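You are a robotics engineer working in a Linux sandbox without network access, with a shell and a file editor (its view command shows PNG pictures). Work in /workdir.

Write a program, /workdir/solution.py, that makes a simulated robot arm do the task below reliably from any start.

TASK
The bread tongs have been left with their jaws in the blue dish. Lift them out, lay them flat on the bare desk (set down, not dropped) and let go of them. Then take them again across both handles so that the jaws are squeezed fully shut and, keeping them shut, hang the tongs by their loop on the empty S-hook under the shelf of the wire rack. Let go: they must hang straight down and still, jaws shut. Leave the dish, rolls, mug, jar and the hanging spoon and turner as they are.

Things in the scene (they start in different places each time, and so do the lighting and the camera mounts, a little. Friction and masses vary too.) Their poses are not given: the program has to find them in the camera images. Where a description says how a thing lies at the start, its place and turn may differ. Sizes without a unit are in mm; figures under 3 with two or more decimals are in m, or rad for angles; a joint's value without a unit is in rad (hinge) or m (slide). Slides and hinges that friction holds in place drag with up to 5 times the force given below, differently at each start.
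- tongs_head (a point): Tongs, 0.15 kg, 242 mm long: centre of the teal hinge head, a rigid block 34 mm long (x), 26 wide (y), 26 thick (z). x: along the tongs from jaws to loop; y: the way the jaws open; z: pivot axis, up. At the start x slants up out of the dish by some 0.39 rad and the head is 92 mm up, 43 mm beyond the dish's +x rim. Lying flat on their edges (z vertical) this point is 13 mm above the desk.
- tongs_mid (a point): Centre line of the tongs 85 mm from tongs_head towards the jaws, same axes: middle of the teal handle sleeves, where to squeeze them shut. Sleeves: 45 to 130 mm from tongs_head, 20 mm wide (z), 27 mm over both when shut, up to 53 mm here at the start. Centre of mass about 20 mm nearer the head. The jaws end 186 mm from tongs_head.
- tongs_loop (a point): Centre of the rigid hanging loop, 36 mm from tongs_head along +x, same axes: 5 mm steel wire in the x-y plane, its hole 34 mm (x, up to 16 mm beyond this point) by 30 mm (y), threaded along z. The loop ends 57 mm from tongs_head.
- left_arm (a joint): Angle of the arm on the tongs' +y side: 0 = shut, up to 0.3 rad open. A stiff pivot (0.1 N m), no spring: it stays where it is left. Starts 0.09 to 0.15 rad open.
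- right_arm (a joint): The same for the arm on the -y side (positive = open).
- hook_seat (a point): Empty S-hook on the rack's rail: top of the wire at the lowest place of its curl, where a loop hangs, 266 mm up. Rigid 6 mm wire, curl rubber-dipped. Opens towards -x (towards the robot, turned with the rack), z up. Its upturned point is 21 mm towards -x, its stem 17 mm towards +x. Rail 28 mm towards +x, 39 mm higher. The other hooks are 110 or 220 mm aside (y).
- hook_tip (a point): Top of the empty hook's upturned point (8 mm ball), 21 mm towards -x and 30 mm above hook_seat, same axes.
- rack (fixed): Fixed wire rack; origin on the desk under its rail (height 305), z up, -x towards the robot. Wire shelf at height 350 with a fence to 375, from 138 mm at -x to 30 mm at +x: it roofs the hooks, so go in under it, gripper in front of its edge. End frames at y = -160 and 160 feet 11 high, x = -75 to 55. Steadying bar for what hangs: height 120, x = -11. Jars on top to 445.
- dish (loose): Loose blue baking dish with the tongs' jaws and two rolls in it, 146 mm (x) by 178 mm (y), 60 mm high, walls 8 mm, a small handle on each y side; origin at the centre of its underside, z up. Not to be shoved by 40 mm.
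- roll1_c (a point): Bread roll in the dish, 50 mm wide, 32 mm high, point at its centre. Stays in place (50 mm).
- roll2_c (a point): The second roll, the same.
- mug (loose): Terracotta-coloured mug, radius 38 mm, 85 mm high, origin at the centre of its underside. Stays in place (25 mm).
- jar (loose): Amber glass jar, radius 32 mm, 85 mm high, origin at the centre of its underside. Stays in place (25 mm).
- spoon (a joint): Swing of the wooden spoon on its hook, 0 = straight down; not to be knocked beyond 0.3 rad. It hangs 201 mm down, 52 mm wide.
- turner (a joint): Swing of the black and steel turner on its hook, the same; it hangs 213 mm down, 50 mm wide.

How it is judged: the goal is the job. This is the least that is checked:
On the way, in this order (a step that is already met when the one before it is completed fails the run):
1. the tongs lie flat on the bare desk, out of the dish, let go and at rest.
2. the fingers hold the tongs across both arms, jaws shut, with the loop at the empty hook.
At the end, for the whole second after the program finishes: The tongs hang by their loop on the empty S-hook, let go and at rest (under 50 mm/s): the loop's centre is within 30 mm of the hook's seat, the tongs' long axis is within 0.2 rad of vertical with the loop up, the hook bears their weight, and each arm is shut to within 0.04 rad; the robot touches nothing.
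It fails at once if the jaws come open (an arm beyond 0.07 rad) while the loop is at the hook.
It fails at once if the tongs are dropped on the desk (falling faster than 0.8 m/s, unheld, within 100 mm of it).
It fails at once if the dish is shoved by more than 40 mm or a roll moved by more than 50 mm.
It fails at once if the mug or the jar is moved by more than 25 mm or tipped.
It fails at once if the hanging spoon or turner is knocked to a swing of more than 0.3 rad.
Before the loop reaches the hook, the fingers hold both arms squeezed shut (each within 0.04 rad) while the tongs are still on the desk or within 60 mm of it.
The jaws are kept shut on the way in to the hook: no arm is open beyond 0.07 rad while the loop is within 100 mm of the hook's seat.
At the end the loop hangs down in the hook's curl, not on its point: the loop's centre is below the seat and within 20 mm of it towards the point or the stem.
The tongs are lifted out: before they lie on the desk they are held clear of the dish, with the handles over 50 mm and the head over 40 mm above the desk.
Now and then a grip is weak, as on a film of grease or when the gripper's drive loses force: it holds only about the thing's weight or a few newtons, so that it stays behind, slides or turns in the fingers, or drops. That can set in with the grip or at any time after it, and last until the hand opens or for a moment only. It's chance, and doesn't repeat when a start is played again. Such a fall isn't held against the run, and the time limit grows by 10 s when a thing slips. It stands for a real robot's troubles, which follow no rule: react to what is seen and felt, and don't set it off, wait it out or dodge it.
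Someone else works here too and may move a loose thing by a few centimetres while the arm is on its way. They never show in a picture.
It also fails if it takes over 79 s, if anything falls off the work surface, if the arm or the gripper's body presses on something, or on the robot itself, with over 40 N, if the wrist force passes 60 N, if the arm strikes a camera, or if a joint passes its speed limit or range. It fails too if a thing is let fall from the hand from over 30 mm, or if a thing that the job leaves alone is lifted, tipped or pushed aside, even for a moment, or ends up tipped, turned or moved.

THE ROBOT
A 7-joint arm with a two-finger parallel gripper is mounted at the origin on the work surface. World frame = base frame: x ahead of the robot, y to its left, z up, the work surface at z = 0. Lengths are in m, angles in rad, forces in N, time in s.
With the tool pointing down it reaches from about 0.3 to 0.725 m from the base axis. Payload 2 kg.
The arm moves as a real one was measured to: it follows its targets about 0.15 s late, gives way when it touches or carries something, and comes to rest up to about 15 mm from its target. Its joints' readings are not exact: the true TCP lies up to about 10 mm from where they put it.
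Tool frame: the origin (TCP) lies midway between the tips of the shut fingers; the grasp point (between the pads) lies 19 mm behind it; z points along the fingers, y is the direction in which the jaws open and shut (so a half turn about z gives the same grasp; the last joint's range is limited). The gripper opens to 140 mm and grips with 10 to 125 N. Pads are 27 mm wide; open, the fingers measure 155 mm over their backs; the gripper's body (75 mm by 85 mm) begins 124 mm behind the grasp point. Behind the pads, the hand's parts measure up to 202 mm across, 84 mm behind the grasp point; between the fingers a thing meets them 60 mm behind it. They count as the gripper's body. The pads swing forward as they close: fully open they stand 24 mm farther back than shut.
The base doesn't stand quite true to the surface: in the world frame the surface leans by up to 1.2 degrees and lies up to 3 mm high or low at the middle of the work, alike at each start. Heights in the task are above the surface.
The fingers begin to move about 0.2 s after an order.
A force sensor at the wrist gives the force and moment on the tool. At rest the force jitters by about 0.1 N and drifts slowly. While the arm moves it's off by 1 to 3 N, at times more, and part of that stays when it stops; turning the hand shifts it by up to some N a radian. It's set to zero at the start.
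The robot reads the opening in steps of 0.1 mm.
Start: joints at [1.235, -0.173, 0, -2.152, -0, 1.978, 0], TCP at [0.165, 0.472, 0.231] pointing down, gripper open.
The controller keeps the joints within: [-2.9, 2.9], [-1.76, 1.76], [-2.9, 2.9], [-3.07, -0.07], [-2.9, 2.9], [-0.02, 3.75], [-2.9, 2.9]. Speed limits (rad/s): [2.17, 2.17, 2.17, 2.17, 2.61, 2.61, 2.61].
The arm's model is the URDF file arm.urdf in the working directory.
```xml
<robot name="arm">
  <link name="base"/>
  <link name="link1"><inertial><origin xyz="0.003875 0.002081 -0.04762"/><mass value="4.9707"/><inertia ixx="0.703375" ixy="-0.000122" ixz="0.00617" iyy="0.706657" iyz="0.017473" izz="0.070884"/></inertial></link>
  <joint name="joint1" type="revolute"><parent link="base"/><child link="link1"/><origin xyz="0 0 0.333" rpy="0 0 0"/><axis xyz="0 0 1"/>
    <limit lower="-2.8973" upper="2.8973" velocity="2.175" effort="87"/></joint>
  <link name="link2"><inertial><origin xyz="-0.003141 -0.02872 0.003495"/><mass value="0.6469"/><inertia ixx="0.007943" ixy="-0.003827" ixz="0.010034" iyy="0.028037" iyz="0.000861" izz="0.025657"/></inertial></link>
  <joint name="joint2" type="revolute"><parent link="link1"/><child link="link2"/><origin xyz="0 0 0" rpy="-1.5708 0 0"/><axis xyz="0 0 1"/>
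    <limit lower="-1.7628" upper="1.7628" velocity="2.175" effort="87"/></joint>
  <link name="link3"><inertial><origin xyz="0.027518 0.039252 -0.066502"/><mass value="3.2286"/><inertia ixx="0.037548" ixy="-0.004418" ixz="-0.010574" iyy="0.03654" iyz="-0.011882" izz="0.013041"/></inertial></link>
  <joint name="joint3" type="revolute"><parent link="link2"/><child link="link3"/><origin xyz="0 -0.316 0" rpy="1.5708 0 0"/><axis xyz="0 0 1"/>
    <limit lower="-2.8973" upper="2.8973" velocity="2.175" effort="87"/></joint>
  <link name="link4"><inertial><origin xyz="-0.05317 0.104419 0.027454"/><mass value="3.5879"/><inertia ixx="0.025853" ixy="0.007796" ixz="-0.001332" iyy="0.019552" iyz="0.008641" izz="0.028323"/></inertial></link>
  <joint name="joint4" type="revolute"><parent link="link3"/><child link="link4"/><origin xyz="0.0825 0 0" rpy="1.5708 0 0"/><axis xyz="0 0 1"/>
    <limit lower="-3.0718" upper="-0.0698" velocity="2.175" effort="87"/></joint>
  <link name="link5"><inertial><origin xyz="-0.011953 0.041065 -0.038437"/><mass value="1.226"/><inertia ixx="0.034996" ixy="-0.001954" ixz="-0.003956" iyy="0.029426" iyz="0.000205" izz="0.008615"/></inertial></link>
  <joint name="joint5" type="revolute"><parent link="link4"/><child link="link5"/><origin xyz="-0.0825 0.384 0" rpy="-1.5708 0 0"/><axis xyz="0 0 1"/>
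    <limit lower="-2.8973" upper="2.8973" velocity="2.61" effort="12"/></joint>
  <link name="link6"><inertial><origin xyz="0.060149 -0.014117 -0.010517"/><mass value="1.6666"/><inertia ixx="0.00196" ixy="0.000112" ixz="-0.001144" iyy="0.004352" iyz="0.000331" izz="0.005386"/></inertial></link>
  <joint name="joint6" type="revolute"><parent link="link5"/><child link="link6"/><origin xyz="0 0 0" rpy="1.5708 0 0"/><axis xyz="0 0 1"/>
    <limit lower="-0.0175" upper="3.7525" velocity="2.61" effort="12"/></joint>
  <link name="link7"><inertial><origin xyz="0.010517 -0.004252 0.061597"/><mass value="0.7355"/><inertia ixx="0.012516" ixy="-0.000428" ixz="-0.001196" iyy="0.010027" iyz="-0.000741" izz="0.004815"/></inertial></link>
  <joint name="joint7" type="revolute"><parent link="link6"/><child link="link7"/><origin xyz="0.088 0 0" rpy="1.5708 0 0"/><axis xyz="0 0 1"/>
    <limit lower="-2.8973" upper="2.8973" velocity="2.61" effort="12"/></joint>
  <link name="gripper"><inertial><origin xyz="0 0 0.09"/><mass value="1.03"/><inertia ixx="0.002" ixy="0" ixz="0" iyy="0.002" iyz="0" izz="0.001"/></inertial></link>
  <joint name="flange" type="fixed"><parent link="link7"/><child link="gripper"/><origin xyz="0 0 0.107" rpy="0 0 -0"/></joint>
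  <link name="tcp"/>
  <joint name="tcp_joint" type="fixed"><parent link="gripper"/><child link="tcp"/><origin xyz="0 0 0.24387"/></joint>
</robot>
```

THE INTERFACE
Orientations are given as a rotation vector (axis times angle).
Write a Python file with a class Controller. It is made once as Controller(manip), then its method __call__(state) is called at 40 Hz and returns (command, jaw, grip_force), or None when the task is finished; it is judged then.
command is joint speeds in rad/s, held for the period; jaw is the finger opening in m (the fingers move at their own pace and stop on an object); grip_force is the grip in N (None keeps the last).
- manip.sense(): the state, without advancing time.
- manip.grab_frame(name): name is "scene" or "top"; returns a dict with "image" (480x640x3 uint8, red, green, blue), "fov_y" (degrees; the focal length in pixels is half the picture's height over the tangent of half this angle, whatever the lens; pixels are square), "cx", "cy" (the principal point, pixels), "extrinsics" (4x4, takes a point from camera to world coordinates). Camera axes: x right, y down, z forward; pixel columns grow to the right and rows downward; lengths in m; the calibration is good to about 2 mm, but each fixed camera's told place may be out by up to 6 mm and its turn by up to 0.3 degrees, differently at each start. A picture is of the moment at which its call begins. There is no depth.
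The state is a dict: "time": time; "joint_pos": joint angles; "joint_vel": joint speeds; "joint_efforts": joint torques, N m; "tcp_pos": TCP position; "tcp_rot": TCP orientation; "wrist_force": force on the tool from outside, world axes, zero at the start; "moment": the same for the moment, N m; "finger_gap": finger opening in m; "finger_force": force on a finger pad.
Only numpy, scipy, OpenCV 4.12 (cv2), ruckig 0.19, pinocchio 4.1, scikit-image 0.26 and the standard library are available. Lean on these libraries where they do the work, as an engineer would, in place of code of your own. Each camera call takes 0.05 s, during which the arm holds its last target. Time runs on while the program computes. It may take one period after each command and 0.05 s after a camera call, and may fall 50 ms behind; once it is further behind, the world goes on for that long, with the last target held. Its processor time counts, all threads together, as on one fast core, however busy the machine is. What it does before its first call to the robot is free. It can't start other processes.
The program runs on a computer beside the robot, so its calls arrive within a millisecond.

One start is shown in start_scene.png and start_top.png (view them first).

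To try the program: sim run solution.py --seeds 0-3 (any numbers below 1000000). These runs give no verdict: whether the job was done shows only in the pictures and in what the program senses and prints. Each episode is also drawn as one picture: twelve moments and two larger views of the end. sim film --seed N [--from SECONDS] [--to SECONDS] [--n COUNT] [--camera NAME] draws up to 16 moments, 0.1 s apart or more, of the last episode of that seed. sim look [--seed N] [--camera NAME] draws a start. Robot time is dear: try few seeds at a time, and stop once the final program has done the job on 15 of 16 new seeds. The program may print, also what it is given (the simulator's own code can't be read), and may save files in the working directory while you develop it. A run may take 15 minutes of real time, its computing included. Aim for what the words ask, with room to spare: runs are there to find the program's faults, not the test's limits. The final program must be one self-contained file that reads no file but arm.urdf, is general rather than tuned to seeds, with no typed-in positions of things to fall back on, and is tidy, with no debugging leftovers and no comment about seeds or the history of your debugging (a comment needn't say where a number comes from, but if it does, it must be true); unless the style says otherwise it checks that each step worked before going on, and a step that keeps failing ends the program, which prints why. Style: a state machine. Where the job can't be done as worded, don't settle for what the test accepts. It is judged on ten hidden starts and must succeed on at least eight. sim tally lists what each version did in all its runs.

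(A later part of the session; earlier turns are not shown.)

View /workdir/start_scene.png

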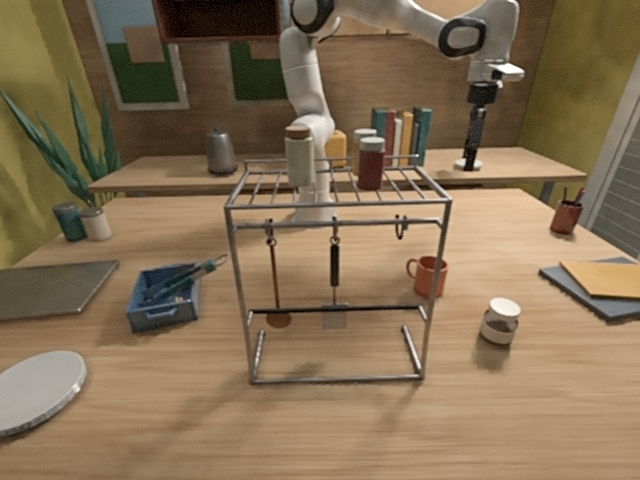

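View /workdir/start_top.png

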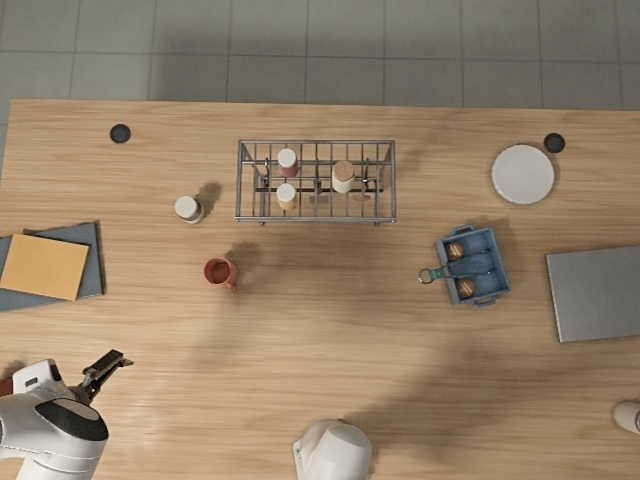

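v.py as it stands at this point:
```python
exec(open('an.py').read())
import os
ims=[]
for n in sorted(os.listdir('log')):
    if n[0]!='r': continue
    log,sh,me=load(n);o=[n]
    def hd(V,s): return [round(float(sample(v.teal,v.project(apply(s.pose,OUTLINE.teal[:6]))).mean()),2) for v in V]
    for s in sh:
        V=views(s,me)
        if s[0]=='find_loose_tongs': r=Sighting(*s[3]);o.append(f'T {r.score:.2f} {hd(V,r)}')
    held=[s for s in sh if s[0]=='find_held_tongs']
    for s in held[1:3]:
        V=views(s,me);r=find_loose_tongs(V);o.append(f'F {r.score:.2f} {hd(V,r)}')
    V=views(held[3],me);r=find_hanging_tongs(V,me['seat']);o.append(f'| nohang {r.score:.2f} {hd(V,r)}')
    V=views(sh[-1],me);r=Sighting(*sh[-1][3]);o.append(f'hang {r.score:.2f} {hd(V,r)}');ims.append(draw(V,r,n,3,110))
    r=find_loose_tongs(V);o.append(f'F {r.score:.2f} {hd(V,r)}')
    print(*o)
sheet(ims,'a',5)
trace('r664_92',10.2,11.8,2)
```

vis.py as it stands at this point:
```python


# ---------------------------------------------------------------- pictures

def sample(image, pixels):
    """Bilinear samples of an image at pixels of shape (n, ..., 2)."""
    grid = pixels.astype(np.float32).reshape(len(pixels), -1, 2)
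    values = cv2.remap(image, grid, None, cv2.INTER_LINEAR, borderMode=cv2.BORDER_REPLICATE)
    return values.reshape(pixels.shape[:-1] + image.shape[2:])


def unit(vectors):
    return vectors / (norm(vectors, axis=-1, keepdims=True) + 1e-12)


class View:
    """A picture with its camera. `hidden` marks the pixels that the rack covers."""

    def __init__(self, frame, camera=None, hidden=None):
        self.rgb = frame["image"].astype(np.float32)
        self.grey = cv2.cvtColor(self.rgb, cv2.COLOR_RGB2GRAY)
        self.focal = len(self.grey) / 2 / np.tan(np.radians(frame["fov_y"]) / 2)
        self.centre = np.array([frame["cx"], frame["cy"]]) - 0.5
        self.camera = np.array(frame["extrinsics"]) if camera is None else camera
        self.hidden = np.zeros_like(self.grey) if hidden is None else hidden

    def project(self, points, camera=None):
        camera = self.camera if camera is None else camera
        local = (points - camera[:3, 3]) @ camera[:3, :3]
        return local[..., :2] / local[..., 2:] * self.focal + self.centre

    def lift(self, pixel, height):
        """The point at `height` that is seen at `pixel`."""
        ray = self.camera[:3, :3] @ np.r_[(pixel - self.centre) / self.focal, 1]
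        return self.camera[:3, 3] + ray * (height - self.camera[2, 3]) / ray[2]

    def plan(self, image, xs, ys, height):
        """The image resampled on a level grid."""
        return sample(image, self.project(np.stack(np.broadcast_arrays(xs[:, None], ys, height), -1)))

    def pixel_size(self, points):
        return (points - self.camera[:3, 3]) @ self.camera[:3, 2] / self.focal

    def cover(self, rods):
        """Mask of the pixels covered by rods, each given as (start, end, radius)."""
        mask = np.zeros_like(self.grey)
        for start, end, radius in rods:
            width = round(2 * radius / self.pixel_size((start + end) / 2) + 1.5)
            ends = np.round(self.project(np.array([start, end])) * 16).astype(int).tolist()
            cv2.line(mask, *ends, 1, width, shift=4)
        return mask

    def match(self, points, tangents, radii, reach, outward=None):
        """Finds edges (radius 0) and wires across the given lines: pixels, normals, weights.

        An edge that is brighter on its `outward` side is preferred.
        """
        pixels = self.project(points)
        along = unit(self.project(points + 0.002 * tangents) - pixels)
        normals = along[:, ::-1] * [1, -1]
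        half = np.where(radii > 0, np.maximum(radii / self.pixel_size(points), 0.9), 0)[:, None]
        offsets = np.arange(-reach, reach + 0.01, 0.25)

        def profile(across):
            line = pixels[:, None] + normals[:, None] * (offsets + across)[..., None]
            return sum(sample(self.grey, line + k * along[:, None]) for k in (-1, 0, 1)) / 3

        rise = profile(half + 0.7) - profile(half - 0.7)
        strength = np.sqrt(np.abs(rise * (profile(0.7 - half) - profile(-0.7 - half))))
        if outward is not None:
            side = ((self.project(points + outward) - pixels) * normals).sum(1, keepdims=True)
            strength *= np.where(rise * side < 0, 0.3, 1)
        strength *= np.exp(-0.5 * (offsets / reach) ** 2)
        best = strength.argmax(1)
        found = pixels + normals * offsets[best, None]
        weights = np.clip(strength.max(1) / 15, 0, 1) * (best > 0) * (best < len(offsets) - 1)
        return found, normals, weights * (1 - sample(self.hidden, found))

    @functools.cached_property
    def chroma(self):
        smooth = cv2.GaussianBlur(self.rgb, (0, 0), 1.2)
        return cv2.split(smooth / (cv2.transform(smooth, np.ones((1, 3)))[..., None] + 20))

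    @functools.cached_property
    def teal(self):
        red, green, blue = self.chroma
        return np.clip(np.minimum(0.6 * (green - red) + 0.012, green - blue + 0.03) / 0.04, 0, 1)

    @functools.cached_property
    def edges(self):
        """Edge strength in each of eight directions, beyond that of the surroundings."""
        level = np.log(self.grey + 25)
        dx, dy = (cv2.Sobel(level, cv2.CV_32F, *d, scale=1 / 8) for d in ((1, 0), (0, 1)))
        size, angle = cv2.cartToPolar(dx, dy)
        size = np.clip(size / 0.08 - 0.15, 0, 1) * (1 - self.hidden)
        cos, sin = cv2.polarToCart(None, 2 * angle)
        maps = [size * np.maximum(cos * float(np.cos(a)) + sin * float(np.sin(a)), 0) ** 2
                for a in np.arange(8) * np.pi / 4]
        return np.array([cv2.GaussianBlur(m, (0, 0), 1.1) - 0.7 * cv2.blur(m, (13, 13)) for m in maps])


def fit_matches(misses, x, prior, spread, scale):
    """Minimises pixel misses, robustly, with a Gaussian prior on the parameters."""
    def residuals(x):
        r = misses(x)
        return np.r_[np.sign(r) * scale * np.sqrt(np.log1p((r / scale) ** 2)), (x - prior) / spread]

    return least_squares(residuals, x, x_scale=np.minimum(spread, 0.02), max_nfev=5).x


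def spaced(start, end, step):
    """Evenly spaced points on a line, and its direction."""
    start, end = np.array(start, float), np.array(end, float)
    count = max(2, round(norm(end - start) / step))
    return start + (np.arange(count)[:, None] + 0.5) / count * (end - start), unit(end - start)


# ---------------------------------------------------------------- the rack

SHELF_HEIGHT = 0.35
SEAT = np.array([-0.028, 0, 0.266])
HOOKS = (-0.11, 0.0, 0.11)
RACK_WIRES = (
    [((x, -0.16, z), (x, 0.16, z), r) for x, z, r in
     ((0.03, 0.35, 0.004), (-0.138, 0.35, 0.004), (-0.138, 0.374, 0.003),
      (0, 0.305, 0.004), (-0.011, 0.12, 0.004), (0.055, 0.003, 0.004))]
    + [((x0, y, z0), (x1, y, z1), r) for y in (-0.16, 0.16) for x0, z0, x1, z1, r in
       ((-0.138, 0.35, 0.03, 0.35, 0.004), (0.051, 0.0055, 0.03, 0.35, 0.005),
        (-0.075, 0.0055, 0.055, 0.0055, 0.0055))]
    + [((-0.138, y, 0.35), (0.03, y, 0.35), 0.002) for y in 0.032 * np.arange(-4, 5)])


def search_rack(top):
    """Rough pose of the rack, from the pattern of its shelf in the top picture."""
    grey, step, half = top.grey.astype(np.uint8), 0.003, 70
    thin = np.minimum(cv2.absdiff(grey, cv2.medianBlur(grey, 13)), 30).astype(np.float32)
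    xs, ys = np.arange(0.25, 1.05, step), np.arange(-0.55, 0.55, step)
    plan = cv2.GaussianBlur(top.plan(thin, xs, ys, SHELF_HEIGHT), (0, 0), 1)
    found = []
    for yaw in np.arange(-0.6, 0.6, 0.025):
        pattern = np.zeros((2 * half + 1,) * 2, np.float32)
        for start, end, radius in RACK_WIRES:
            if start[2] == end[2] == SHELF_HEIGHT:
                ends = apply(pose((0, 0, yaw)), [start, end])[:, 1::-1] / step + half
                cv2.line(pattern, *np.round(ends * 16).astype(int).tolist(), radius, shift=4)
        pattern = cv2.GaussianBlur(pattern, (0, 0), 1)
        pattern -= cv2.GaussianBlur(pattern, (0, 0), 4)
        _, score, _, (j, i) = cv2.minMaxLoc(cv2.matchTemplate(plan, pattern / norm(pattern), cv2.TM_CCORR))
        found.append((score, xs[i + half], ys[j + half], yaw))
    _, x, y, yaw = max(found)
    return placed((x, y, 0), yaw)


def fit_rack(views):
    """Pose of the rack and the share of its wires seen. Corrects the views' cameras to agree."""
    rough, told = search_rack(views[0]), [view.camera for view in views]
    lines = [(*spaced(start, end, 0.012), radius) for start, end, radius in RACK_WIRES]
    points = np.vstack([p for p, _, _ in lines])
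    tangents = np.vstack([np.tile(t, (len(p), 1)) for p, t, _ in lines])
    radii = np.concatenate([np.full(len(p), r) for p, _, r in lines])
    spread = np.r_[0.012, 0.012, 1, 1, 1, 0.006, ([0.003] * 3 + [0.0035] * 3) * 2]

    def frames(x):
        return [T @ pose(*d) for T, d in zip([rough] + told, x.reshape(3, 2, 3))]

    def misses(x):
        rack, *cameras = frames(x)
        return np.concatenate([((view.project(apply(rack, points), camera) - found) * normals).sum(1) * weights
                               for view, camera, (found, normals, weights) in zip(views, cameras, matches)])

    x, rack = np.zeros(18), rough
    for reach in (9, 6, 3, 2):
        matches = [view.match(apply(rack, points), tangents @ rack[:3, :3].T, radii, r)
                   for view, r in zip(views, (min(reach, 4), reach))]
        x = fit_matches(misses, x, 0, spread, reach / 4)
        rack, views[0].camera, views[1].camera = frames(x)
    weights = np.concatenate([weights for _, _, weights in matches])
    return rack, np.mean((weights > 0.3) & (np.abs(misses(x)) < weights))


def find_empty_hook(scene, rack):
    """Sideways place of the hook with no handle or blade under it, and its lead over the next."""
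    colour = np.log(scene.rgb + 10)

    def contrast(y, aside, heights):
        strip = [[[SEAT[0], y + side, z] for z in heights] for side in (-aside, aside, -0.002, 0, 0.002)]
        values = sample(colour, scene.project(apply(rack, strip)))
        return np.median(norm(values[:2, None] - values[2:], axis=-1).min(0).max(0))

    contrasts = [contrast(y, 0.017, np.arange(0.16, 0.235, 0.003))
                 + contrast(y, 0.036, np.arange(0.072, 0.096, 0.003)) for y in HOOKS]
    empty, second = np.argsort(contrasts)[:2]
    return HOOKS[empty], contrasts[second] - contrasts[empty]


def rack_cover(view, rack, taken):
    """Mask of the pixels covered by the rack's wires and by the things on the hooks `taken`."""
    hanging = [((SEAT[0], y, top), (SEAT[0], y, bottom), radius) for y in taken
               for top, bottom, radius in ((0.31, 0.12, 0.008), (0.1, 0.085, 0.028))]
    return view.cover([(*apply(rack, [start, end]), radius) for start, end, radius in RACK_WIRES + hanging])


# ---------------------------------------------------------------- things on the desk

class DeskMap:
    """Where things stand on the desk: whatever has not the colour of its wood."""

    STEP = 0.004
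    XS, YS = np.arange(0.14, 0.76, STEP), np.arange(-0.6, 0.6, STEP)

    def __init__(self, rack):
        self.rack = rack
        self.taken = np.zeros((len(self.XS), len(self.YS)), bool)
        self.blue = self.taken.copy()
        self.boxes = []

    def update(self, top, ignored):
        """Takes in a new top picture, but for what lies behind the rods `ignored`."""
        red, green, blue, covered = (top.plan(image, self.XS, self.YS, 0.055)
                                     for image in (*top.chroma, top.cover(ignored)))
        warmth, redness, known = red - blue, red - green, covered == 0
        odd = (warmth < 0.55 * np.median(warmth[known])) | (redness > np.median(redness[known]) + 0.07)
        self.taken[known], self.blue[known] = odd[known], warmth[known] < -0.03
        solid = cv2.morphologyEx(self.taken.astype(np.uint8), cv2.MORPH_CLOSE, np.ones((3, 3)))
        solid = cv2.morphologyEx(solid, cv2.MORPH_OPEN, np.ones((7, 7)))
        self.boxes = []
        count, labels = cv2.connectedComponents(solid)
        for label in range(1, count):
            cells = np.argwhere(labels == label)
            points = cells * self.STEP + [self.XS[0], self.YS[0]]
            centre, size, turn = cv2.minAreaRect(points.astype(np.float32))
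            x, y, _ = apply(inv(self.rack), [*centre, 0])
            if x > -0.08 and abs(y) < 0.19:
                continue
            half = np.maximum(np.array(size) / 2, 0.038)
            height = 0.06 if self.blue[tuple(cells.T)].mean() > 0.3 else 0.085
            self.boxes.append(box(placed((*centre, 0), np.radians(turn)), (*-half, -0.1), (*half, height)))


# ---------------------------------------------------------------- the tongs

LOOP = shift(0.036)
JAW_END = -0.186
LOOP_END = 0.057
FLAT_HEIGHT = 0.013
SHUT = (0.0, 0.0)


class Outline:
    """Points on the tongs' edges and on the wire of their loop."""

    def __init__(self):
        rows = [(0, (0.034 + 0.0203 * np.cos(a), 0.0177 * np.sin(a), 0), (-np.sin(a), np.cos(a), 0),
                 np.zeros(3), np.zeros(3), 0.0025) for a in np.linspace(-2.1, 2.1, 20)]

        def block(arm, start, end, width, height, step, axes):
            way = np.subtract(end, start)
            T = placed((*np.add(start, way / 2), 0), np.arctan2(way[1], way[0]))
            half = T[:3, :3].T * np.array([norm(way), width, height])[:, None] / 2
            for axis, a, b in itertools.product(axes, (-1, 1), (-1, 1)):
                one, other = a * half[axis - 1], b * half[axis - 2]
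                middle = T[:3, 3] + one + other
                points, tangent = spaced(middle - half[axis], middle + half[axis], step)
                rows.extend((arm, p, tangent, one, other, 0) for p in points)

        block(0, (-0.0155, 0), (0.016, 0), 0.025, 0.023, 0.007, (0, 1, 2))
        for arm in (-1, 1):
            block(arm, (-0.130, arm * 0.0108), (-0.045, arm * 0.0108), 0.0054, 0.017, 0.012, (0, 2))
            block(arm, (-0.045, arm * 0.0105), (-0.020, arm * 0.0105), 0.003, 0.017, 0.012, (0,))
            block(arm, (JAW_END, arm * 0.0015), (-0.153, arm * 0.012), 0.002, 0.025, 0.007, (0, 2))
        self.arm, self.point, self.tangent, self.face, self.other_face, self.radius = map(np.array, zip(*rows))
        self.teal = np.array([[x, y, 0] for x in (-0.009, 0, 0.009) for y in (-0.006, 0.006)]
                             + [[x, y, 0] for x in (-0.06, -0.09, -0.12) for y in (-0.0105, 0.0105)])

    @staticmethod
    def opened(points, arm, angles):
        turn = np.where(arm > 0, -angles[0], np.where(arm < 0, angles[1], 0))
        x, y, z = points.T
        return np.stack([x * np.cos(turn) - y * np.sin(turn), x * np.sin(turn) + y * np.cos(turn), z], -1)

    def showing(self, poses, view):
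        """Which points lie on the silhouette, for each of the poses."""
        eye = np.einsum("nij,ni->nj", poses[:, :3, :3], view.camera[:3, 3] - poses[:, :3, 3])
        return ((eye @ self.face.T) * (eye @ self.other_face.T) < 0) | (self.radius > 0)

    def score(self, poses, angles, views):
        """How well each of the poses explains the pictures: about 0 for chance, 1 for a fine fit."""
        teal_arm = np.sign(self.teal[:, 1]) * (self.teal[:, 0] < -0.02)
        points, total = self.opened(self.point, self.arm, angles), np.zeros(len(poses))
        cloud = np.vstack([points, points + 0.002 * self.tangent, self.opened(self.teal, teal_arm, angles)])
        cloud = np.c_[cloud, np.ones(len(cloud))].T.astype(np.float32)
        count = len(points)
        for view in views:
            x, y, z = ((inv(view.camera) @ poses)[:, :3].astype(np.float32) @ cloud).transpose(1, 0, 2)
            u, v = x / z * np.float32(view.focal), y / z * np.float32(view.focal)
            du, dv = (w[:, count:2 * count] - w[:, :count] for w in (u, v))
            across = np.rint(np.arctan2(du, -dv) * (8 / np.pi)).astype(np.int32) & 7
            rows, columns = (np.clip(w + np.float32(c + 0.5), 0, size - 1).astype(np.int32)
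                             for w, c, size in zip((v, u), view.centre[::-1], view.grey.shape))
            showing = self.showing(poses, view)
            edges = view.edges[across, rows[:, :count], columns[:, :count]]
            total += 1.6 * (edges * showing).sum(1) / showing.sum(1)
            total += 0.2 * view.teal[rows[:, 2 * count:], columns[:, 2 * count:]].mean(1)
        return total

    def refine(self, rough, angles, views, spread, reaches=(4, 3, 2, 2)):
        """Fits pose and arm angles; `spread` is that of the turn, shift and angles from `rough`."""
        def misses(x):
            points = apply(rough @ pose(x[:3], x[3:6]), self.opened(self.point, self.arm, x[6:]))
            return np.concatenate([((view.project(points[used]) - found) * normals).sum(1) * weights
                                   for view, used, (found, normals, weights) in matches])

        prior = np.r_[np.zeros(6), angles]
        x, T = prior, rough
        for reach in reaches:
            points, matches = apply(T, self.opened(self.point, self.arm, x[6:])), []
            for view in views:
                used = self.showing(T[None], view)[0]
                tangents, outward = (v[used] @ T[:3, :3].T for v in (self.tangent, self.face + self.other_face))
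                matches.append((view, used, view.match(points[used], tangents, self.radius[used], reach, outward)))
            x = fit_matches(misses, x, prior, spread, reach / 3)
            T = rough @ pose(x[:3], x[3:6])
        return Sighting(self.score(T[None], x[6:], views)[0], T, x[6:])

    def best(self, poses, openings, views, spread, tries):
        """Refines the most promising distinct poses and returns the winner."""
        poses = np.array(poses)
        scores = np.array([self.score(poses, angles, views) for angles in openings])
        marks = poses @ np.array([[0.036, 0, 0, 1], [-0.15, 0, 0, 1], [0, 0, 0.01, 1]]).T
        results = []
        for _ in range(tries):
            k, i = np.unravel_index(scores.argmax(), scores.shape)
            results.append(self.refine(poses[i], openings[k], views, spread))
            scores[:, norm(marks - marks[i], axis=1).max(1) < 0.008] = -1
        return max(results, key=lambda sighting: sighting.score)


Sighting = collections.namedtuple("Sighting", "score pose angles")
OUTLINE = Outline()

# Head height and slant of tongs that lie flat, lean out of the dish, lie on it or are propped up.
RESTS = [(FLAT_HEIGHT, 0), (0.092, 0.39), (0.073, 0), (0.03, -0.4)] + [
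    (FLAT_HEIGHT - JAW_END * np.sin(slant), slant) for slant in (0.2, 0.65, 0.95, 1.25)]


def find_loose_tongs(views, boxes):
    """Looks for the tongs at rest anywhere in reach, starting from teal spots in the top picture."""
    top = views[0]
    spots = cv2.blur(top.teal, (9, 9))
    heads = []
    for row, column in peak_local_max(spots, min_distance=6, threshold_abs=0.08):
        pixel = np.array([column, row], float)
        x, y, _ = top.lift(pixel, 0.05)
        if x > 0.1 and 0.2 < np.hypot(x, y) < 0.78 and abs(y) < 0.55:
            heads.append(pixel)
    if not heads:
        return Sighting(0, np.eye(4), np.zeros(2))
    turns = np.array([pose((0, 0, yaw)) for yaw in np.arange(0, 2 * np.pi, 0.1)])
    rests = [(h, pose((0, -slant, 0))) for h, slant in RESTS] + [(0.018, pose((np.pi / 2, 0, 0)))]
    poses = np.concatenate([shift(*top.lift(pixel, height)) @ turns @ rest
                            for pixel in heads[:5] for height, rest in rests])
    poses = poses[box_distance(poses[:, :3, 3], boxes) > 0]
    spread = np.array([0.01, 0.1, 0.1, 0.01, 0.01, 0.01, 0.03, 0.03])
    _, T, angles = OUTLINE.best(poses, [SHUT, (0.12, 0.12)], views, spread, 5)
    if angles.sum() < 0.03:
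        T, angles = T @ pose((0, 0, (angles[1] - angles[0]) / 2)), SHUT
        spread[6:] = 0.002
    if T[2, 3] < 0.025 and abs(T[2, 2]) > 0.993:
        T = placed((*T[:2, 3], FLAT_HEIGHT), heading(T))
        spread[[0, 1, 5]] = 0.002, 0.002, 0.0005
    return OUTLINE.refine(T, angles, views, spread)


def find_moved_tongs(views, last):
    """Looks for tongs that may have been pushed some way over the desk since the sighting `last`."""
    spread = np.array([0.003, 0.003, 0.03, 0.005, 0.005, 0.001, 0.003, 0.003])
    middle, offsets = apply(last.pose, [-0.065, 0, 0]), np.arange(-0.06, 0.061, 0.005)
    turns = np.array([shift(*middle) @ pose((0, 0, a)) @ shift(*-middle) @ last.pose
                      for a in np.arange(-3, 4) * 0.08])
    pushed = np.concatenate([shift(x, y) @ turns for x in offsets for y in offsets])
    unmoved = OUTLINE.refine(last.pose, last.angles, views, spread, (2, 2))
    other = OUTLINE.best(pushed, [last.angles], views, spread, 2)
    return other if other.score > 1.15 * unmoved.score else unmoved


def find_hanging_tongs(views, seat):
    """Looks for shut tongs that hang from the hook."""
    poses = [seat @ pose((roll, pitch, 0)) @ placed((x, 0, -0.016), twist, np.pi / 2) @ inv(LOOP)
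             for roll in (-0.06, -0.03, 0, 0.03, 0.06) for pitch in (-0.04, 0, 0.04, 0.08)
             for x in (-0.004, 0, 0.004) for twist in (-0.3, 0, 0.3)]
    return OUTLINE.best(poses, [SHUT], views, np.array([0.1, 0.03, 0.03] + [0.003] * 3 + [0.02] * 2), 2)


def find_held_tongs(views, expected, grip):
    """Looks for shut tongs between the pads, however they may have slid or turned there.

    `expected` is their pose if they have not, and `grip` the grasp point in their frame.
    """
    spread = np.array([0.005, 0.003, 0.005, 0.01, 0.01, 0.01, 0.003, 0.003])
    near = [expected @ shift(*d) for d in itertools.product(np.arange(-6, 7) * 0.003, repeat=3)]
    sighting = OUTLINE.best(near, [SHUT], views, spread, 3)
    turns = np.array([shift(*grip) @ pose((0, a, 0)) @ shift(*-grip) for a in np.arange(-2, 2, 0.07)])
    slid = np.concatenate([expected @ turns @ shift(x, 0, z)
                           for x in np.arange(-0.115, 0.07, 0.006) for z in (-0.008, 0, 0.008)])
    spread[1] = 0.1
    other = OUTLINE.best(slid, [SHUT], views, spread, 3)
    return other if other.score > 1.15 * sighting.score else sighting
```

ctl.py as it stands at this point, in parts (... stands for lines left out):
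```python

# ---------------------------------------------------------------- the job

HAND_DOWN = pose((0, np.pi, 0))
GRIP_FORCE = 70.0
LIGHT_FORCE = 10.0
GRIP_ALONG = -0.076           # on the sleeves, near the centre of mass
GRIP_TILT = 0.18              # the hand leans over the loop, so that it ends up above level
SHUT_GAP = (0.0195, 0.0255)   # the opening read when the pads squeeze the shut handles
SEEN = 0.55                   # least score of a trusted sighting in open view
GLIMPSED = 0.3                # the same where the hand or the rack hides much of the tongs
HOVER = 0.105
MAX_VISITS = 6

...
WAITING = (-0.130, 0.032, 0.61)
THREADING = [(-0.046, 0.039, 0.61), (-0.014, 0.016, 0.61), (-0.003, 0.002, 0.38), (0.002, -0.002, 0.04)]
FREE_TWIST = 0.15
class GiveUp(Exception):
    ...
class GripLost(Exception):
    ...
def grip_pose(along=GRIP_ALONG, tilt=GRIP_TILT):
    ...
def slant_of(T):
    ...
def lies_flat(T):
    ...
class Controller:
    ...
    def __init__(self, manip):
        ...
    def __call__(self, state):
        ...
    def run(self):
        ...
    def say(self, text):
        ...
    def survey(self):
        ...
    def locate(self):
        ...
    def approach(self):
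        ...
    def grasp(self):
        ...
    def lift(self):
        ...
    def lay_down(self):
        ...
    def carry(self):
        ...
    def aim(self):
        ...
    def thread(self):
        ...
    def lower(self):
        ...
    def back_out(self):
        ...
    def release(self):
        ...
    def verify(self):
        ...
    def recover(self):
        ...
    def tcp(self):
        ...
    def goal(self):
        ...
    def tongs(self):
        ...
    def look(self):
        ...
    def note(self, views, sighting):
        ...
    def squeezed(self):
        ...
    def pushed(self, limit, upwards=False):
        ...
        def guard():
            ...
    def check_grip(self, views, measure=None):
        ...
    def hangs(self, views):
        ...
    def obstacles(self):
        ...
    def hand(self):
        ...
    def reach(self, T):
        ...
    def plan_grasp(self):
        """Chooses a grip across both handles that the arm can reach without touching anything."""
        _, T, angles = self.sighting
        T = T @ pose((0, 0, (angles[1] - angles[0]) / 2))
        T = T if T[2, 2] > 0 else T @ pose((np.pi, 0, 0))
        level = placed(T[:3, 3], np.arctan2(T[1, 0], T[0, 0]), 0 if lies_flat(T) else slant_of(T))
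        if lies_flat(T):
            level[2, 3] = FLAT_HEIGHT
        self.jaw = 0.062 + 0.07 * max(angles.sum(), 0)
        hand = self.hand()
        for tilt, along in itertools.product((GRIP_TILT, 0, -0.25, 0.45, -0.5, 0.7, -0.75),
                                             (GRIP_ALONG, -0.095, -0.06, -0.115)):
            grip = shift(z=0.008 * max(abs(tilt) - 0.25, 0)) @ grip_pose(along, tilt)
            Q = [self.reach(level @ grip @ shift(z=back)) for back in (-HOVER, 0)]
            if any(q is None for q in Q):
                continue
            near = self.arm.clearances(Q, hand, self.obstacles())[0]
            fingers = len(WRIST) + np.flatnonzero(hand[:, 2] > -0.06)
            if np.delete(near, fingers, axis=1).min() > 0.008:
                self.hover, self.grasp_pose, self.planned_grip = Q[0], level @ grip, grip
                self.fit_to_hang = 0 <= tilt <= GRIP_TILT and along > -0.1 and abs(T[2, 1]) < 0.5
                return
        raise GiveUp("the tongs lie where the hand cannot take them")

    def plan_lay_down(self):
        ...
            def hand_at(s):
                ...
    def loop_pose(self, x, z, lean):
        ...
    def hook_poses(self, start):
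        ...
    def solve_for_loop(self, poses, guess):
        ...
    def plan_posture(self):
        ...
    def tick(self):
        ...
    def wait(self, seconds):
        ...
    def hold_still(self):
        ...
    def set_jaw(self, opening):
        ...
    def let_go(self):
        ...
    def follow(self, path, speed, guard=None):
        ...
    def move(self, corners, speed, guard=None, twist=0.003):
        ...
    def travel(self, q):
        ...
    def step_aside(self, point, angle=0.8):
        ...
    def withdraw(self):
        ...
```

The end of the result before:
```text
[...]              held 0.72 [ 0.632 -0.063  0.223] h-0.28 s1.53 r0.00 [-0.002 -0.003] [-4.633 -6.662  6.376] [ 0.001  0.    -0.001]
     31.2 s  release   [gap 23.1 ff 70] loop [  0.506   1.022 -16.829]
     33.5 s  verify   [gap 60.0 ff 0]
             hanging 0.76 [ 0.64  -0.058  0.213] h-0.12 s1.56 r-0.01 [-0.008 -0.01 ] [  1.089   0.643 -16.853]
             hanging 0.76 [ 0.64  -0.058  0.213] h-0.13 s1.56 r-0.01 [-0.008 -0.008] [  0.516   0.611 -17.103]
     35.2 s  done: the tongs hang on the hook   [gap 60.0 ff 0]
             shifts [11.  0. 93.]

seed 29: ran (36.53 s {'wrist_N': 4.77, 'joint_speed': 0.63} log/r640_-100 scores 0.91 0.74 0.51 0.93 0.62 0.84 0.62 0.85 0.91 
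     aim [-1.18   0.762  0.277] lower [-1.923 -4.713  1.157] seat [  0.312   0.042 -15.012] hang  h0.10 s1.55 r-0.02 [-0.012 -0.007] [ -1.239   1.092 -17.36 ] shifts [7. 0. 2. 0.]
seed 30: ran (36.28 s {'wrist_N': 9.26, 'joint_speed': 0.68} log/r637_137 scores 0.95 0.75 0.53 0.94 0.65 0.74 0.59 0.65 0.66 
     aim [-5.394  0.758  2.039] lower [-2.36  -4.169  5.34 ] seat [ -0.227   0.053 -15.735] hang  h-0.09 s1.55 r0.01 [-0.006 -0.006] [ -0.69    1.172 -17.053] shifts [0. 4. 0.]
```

```bash
cd /workdir; cat > v.py <<'E'
exec(open('an.py').read())
ims=[]
for n in('r665_15','r669_45'):
    log,sh,me=load(n);h=[s for s in sh if s[0]=='find_held_tongs'];V=views(h[3],me)
    ims+=[draw(V,Sighting(*h[3][3]),n,5,90)];E=h[3][4][0];r=OUTLINE.refine(E@shift(-.004,0,.003),SHUT,V,np.array([0.005, 0.003, 0.005, 0.01, 0.01, 0.01, 0.003, 0.003]));print((inv(E)@r.pose)[:3,3],r.score);ims+=[draw(V,r,n,5,90)]
sheet(ims,'a',4)
trace('r660_-57',4.8,6.3,3);trace('r660_-57',17,18.3,4)
log,sh,me=load('r639_-58');o=[]
for s in(sh[0],sh[-1]):
    V=views(s,me);im=s[2][0][:,:,::-1].copy()
    for F,h in (sh[1] if s is sh[0] else s)[6]: cv2.polylines(im,[V[0].project(apply(inv(F),h*[[1,1,1],[1,-1,1],[-1,-1,1],[-1,1,1]])).astype(np.int32)],True,(0,255,0) if h[2]>.085 else (0,0,255))
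    o.append(im)
sheet(o,'b',2)
E
OMP_NUM_THREADS=1 python v.py
```

View /workdir/pics/a.png

View /workdir/pics/b.png

```text
[-0.003 -0.     0.004] 0.7805018152614109
[-0.005 -0.001  0.002] 0.6675197981664391
4.82 grasp     [ 406.7 -332.5   86. ] [ 1.3 -2.1  0.1] [-0.3  0.1  0. ] [-0.39 -0.13 -0.01] 77.5 0.0
4.89 grasp     [ 405.3 -330.6   84.4] [ 0.1 -0.9  1.3] [-0.8  0.1 -0. ] [-0.38 -0.09  0.01] 77.5 0.0
4.97 grasp     [ 403.9 -328.3   81.4] [-1.1  0.6  2.2] [-0.6 -0.   0.5] [-0.34 -0.06  0.01] 77.5 0.0
5.04 grasp     [ 403.2 -326.8   77. ] [-1.5  1.1  2.1] [-0.4  0.4  0. ] [-0.37 -0.04 -0.01] 77.5 0.0
5.12 grasp     [ 403.2 -326.    71.8] [-1.2  1.   1.3] [-0.6  0.1 -0.4] [-0.39 -0.07  0.01] 77.5 0.0
5.19 grasp     [ 403.5 -325.2   66.5] [-0.7  0.8  0.4] [-0.3  0.4 -1. ] [-0.37 -0.07  0.02] 77.5 0.0
5.27 grasp     [ 403.7 -324.5   61.4] [-0.2  0.5 -0.3] [-0.5  0.1 -0.1] [-0.38 -0.07  0.02] 77.5 0.0
5.34 grasp     [ 403.6 -324.    57.1] [-0.1  0.1 -0.7] [-0.2 -0.3 -0.4] [-0.36 -0.09  0.02] 77.5 0.0
5.42 grasp     [ 403.6 -324.1   56.1] [ 0.1 -0.1  0.1] [-1.6  1.8  6.1] [ 0.53  0.65 -0.02] 77.6 2.6
5.49 grasp     [ 403.7 -324.1   56.2] [ 0.2 -0.2  0.3] [-1.5  1.2  3.3] [ 0.27  0.47 -0.  ] 77.6 1.5
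5.57 grasp     [ 403.7 -324.1   56.2] [ 0.2 -0.2  0.3] [-1.4  1.5  3.3] [0.29 0.46 0.  ] 77.6 1.3
5.64 grasp     [ 403.7 -324.1   56.2] [ 0.2 -0.2  0.3] [-1.4  1.5  3.3] [ 0.28  0.46 -0.01] 77.6 1.3
5.72 grasp     [ 403.7 -324.1   56.2] [ 0.2 -0.2  0.3] [-1.4  1.4  3.5] [0.28 0.48 0.01] 77.6 1.4
5.79 grasp     [ 403.1 -324.2   56.3] [-0.3 -0.3  0.3] [-6.2 -0.7 13.6] [0.36 3.24 0.63] 73.6 7.8
5.87 grasp     [ 400.8 -325.9   58.7] [-2.7 -2.   2.7] [-3.8 -1.1  2.1] [-0.65  0.69  0.29] 55.2 0.3
5.94 grasp     [ 401.5 -326.6   59.4] [-2.  -2.7  3.4] [-0.9 -0.4  6.6] [-0.09  0.19 -0.01] 36.8 5.7
6.02 grasp     [ 403.  -326.9   60.3] [-0.4 -3.   4.3] [-0.6 -0.9  6.2] [-0.27  0.26  0.  ] 23.0 69.5
6.09 grasp     [ 403.3 -326.8   60.3] [-0.1 -2.8  4.3] [-1.1 -2.1  6.5] [-0.57  0.33  0.09] 23.0 69.4
6.17 grasp     [ 403.3 -326.8   60.3] [-0.2 -2.8  4.3] [-1.1 -2.   7.4] [-0.55  0.37  0.11] 23.0 69.5
6.24 lift      [ 376.7 -229.7  109.6] [-0.3 -2.6  3.8] [-1.2 -2.2  8.4] [-0.52  0.41  0.11] 23.0 69.6
17.02 grasp     [326.4 -96.   31.7] [-2.7  0.4  2.9] [-0.2  0.2  0.7] [ 0.54  0.05 -0.01] 62.0 0.0
17.12 grasp     [326.7 -97.2  24.8] [-2.3  0.3  1.9] [-0.3 -0.1 -0. ] [ 0.5   0.03 -0.01] 62.0 0.0
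17.22 grasp     [327.8 -98.4  17.7] [-1.3  0.2  0.7] [-0.   0.4  0.4] [ 0.51 -0.02  0.01] 62.0 0.0
17.32 grasp     [328.1 -99.2  10.8] [-1.   0.5 -0.8] [ 0.3 -0.9 -0.8] [ 0.51 -0.01 -0.01] 62.0 0.0
17.42 grasp     [328.3 -99.8   6.3] [-0.7  0.4 -1.8] [-0.3 -0.2 -0.6] [0.53 0.02 0.  ] 62.0 0.0
17.52 grasp     [ 329.6 -100.4    5.9] [ 0.6  0.  -1.2] [ 0.1 -0.3 -0.8] [ 0.52  0.   -0.  ] 62.0 0.0
17.62 grasp     [ 330.7 -100.7    6.5] [ 1.7 -0.2 -0.5] [ 0.  -0.  -0.2] [ 0.49 -0.06  0.01] 62.0 0.0
17.72 grasp     [ 330.8 -100.7    6.5] [ 1.7 -0.2 -0.5] [-0.2 -0.  -0.5] [0.5 0.  0. ] 62.0 0.0
17.82 grasp     [ 330.8 -100.6    6.5] [ 1.7 -0.2 -0.5] [-0.4  0.  -0.7] [ 0.49 -0.    0.02] 62.0 0.0
17.92 grasp     [ 330.7 -100.7    6.5] [ 1.7 -0.2 -0.5] [-0.3  0.  -0.7] [ 0.5  -0.02 -0.01] 62.0 0.0
18.02 grasp     [ 331.  -100.7    6.7] [ 2.  -0.3 -0.3] [ 0.7 -0.6  0.7] [ 0.29 -0.6   0.03] 39.8 1.5
18.12 grasp     [ 332.6 -101.1    8.6] [ 3.5 -0.7  1.6] [ 0.4 -0.1 -0.9] [ 0.58 -0.11 -0.  ] 23.1 69.8
18.22 grasp     [ 330.9 -100.8    8. ] [ 1.9 -0.3  1. ] [ 0.  -0.8  2.2] [ 0.13 -0.18  0.04] 23.1 70.0
```

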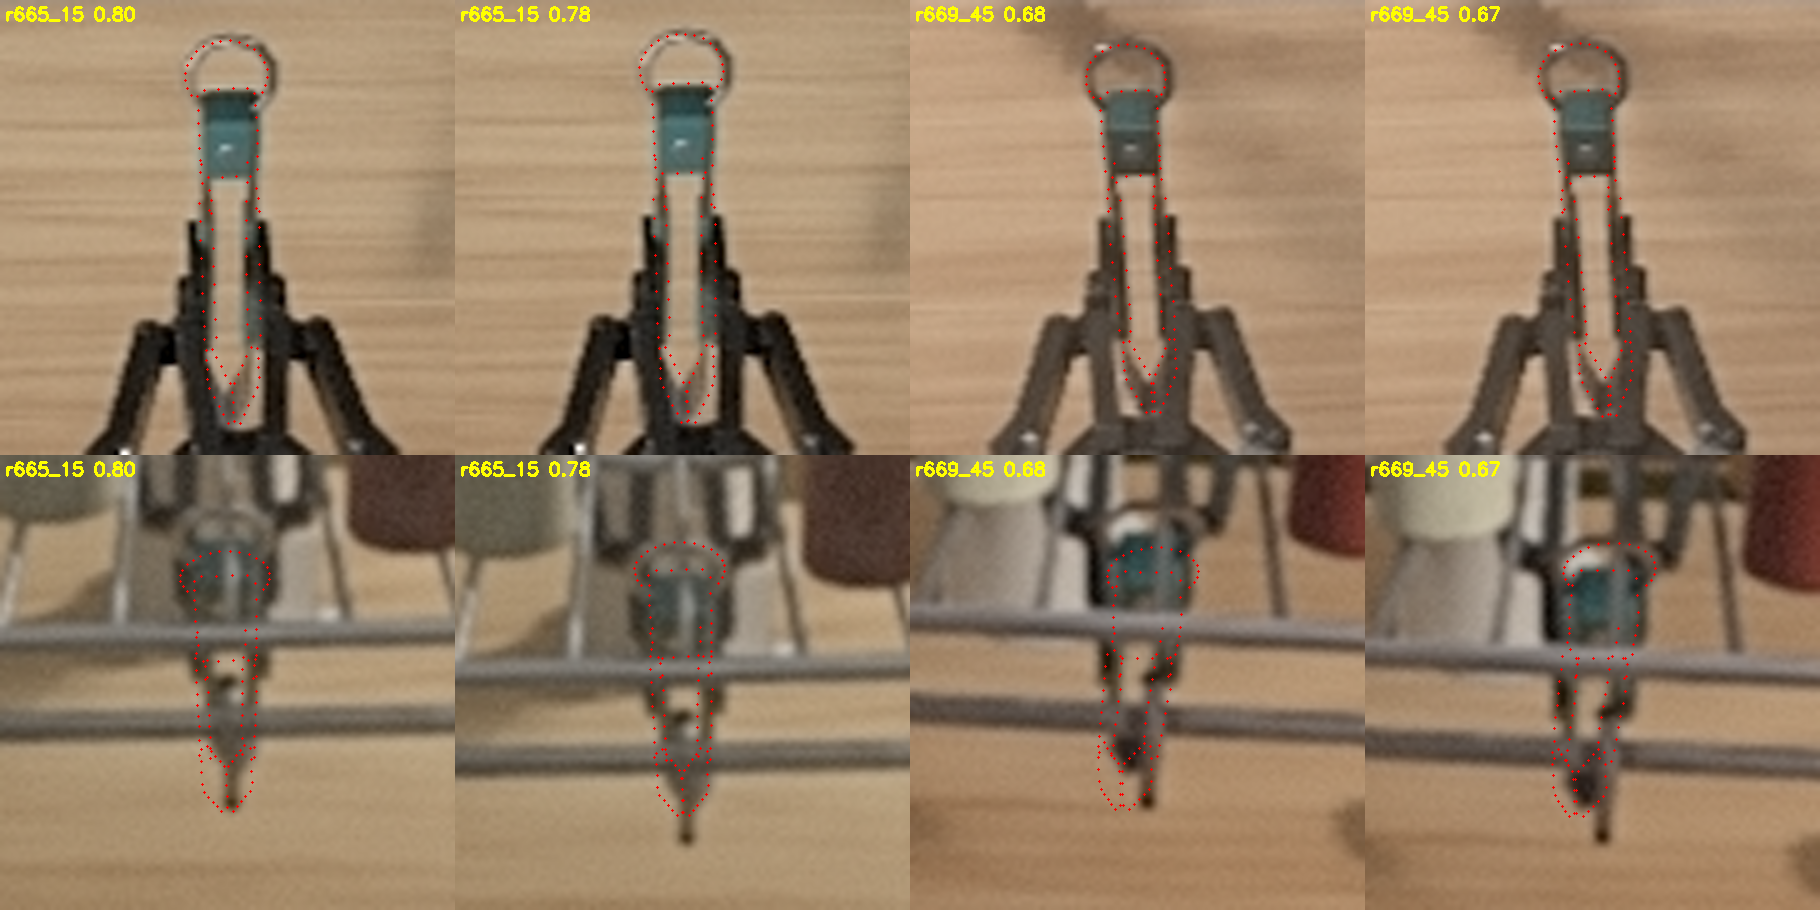

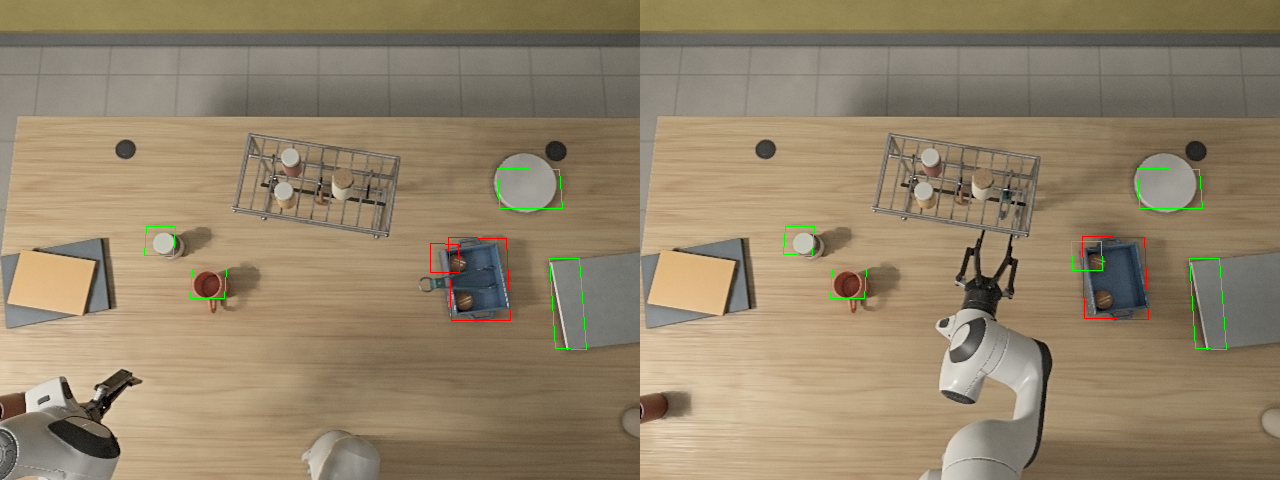

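```bash
cd /workdir; python - <<'E'
s=open('vis.py').read()
s=s.replace('''    """Mask of the pixels covered by the rack's wires and by the things on the hooks `taken`."""
''','''    """Mask of the pixels covered by the rack, its hooks and the things on the hooks `taken`."""
    curl = [(-0.049, 0.294), (-0.044, 0.273), (-0.028, 0.263), (-0.012, 0.275), (-0.009, 0.312),
            (0.009, 0.312), (0.011, 0.295)]
    hooks = [((x0, y, z0), (x1, y, z1), 0.0035) for y in HOOKS for (x0, z0), (x1, z1) in zip(curl, curl[1:])]
''').replace("in RACK_WIRES + hanging])","in RACK_WIRES + hooks + hanging])")
s=s.replace("cv2.MORPH_CLOSE, np.ones((3, 3))","cv2.MORPH_CLOSE, np.ones((9, 9))")
s=s.replace("spread = np.array([0.005, 0.003, 0.005, 0.01, 0.01, 0.01, 0.003, 0.003])","spread = np.array([0.005, 0.003, 0.012, 0.01, 0.01, 0.01, 0.003, 0.003])")
open('vis.py','w').write(s)
s=open('ctl.py').read()
s=s.replace('''        for tilt, along in itertools.product((GRIP_TILT, 0, -0.25, 0.45, -0.5, 0.7, -0.75),
                                             (GRIP_ALONG, -0.095, -0.06, -0.115)):''','''        places = (GRIP_ALONG if lies_flat(T) else GRIP_PAST_RIM, -0.095, -0.06, -0.115)
        for tilt, along in itertools.product((GRIP_TILT, 0, -0.25, 0.45, -0.5, 0.7, -0.75), places):''')
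s=s.replace("GRIP_TILT = ","GRIP_PAST_RIM = -0.085        # the same in the dish, with the fingers well inside its rim\nGRIP_TILT = ",1)
open('ctl.py','w').write(s)
E
cat > v.py <<'E'
exec(open('an.py').read())
import os
from multiprocessing import Pool
def one(n):
    log,sh,me=load(n);h=[s for s in sh if s[0]=='find_held_tongs' and s[3][1][2,3]>.24]
    if not h: return ''
    V=views(h[0],me);hook=(inv(me['rack'])@me['seat'])[1,3]
    for v in V: v.hidden=rack_cover(v,me['rack'],[y for y in HOOKS if abs(y-hook)>.01])
    E=h[0][4][0];r=find_held_tongs(V,*h[0][4]);ray=unit(r.pose[:3,3]-V[0].camera[:3,3]);alt=[]
    for d in(-18,-14,-10,-7,7,10,14,18):
        a=OUTLINE.refine(shift(*ray*d*1e-3)@r.pose,SHUT,V,np.array([0.005, 0.003, 0.012, 0.01, 0.01, 0.01, 0.003, 0.003]));e=(a.pose-r.pose)[:3,3]@ray*1e3
        if abs(e)>4: alt.append((round(float(a.score-r.score),2),round(e)))
    low=[s for s in sh if s[0]=='find_held_tongs' and .2<s[3][1][2,3]<.24];x=''
    f=lambda E,T:((inv(E)@T@LOOP-LOOP)[:3,3]*1e3).round(1)
    if low: x=f(E,h[0][3][1])+f(low[0][4][0],low[0][3][1])-f(E,r.pose)
    return f"{n:9} {r.score:.2f} {f(E,r.pose)} lower-aim {x} rival {max(alt) if alt else ''}"
print('\n'.join(Pool(4).map(one,[n for n in sorted(os.listdir('log')) if n[0]=='r'])))
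E
OMP_NUM_THREADS=1 python v.py
```

```text
r594_176  0.75 [-11.5   4.9   3.5] lower-aim [-0.1 -4.5  5.6] rival (-0.08, -6)
r607_-66  0.93 [2.1 2.6 3.2] lower-aim [-2.7 -6.2 -2.1] rival (-0.16, -9)
r612_145  0.86 [-9.2  0.8  3.5] lower-aim  rival (-0.02, -5)
r615_159  0.89 [-4.  -0.3 -0.3] lower-aim [-3.2 -3.9  3.7] rival 
r623_0    0.82 [-5.2  0.8  3.7] lower-aim [ 1.4 -2.9  3.1] rival (-0.09, -12)
r624_168  0.82 [-4.7  1.4  1.8] lower-aim [-3.9 -4.2  2.5] rival 
r625_3    0.72 [ 3.  -2.2  1.1] lower-aim [-4.5 -4.5  3.2] rival (-0.01, 9)
r629_165  0.84 [-8.5  2.6  0.7] lower-aim [-3.1 -5.4  3.6] rival 
r630_209  0.81 [-1.6  0.5  3.1] lower-aim [-4.6 -5.3  2.4] rival (-0.11, 8)
r632_-19  0.81 [ 2.9 -5.   0.4] lower-aim [-2.3 -3.3  3. ] rival (-0.02, -8)
r637_-115 0.80 [ 1.6 -5.8  5.7] lower-aim [-5.7 -3.9  2.4] rival (-0.01, 4)
r637_-70  0.81 [-10.4   3.2   0.9] lower-aim [-0.5 -4.6  4.8] rival (-0.0, -6)
r637_137  0.75 [-7.9  0.1  0.1] lower-aim [ 0.1 -3.5  7.2] rival 
r639_-58  0.78 [-7.8  3.7  4. ] lower-aim [-3.6 -5.9  6.8] rival (-0.02, -5)
r640_-100 0.86 [-1.4  0.2  0.4] lower-aim [-1.7 -4.1  1.1] rival (-0.07, -5)
r642_70   0.82 [-0.  -0.2 -0.5] lower-aim  rival (-0.02, 7)
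r650_82   0.93 [-4.9  2.4  1.1] lower-aim  rival (-0.03, 5)
r657_8    0.86 [-4.5  2.2  3.7] lower-aim [-1.5 -6.3  4.6] rival (-0.1, -10)
r660_-57  0.85 [-10.7   4.7   2.7] lower-aim [ 0.9 -3.4  6.4] rival (-0.02, -5)
r660_66   0.83 [-4.7  1.   0.3] lower-aim [-3.1 -3.3  4.3] rival (-0.04, 6)
r663_-81  0.78 [ 0.9 -1.6  4.9] lower-aim [-1.9 -3.   1.1] rival (-0.01, 5)
r664_92   0.90 [-1.2 -2.4 -0.2] lower-aim [-4.4 -4.   2.2] rival (-0.12, -12)
r665_125  0.91 [-5.1 -1.1  0.8] lower-aim [-1.3 -4.5  2.1] rival (-0.05, -5)
r665_15   0.77 [-15.2  -2.2  -8.4] lower-aim [ 9.8 -4.2 18.3] rival (0.0, 5)
r666_199  0.73 [-12.2  -0.6   1.8] lower-aim [-1.4 -0.9  5.6] rival (-0.06, -6)
r669_45   0.71 [-5.3 -2.3  2.2] lower-aim [-0.9 -5.5  7.3] rival (-0.04, 19)
r675_162  0.79 [-3.3  0.8  2.9] lower-aim [-5.9 -3.   5.8] rival (-0.06, -4)
r678_58   0.84 [-7.3 -0.7  1.6] lower-aim [-1.5 -3.1  4.4] rival (-0.01, -5)
r680_-50  0.80 [-6.6  3.9  4.7] lower-aim [-1.  -3.2  0.6] rival (-0.03, -5)
r685_-72  0.79 [-2.7  1.8  2.5] lower-aim [ 0.9 -5.  -2.3] rival (-0.01, -4)
r705_104  0.82 [-7.  -0.8  0.8] lower-aim [-2.1 -3.2  3.8] rival (-0.03, 4)
```

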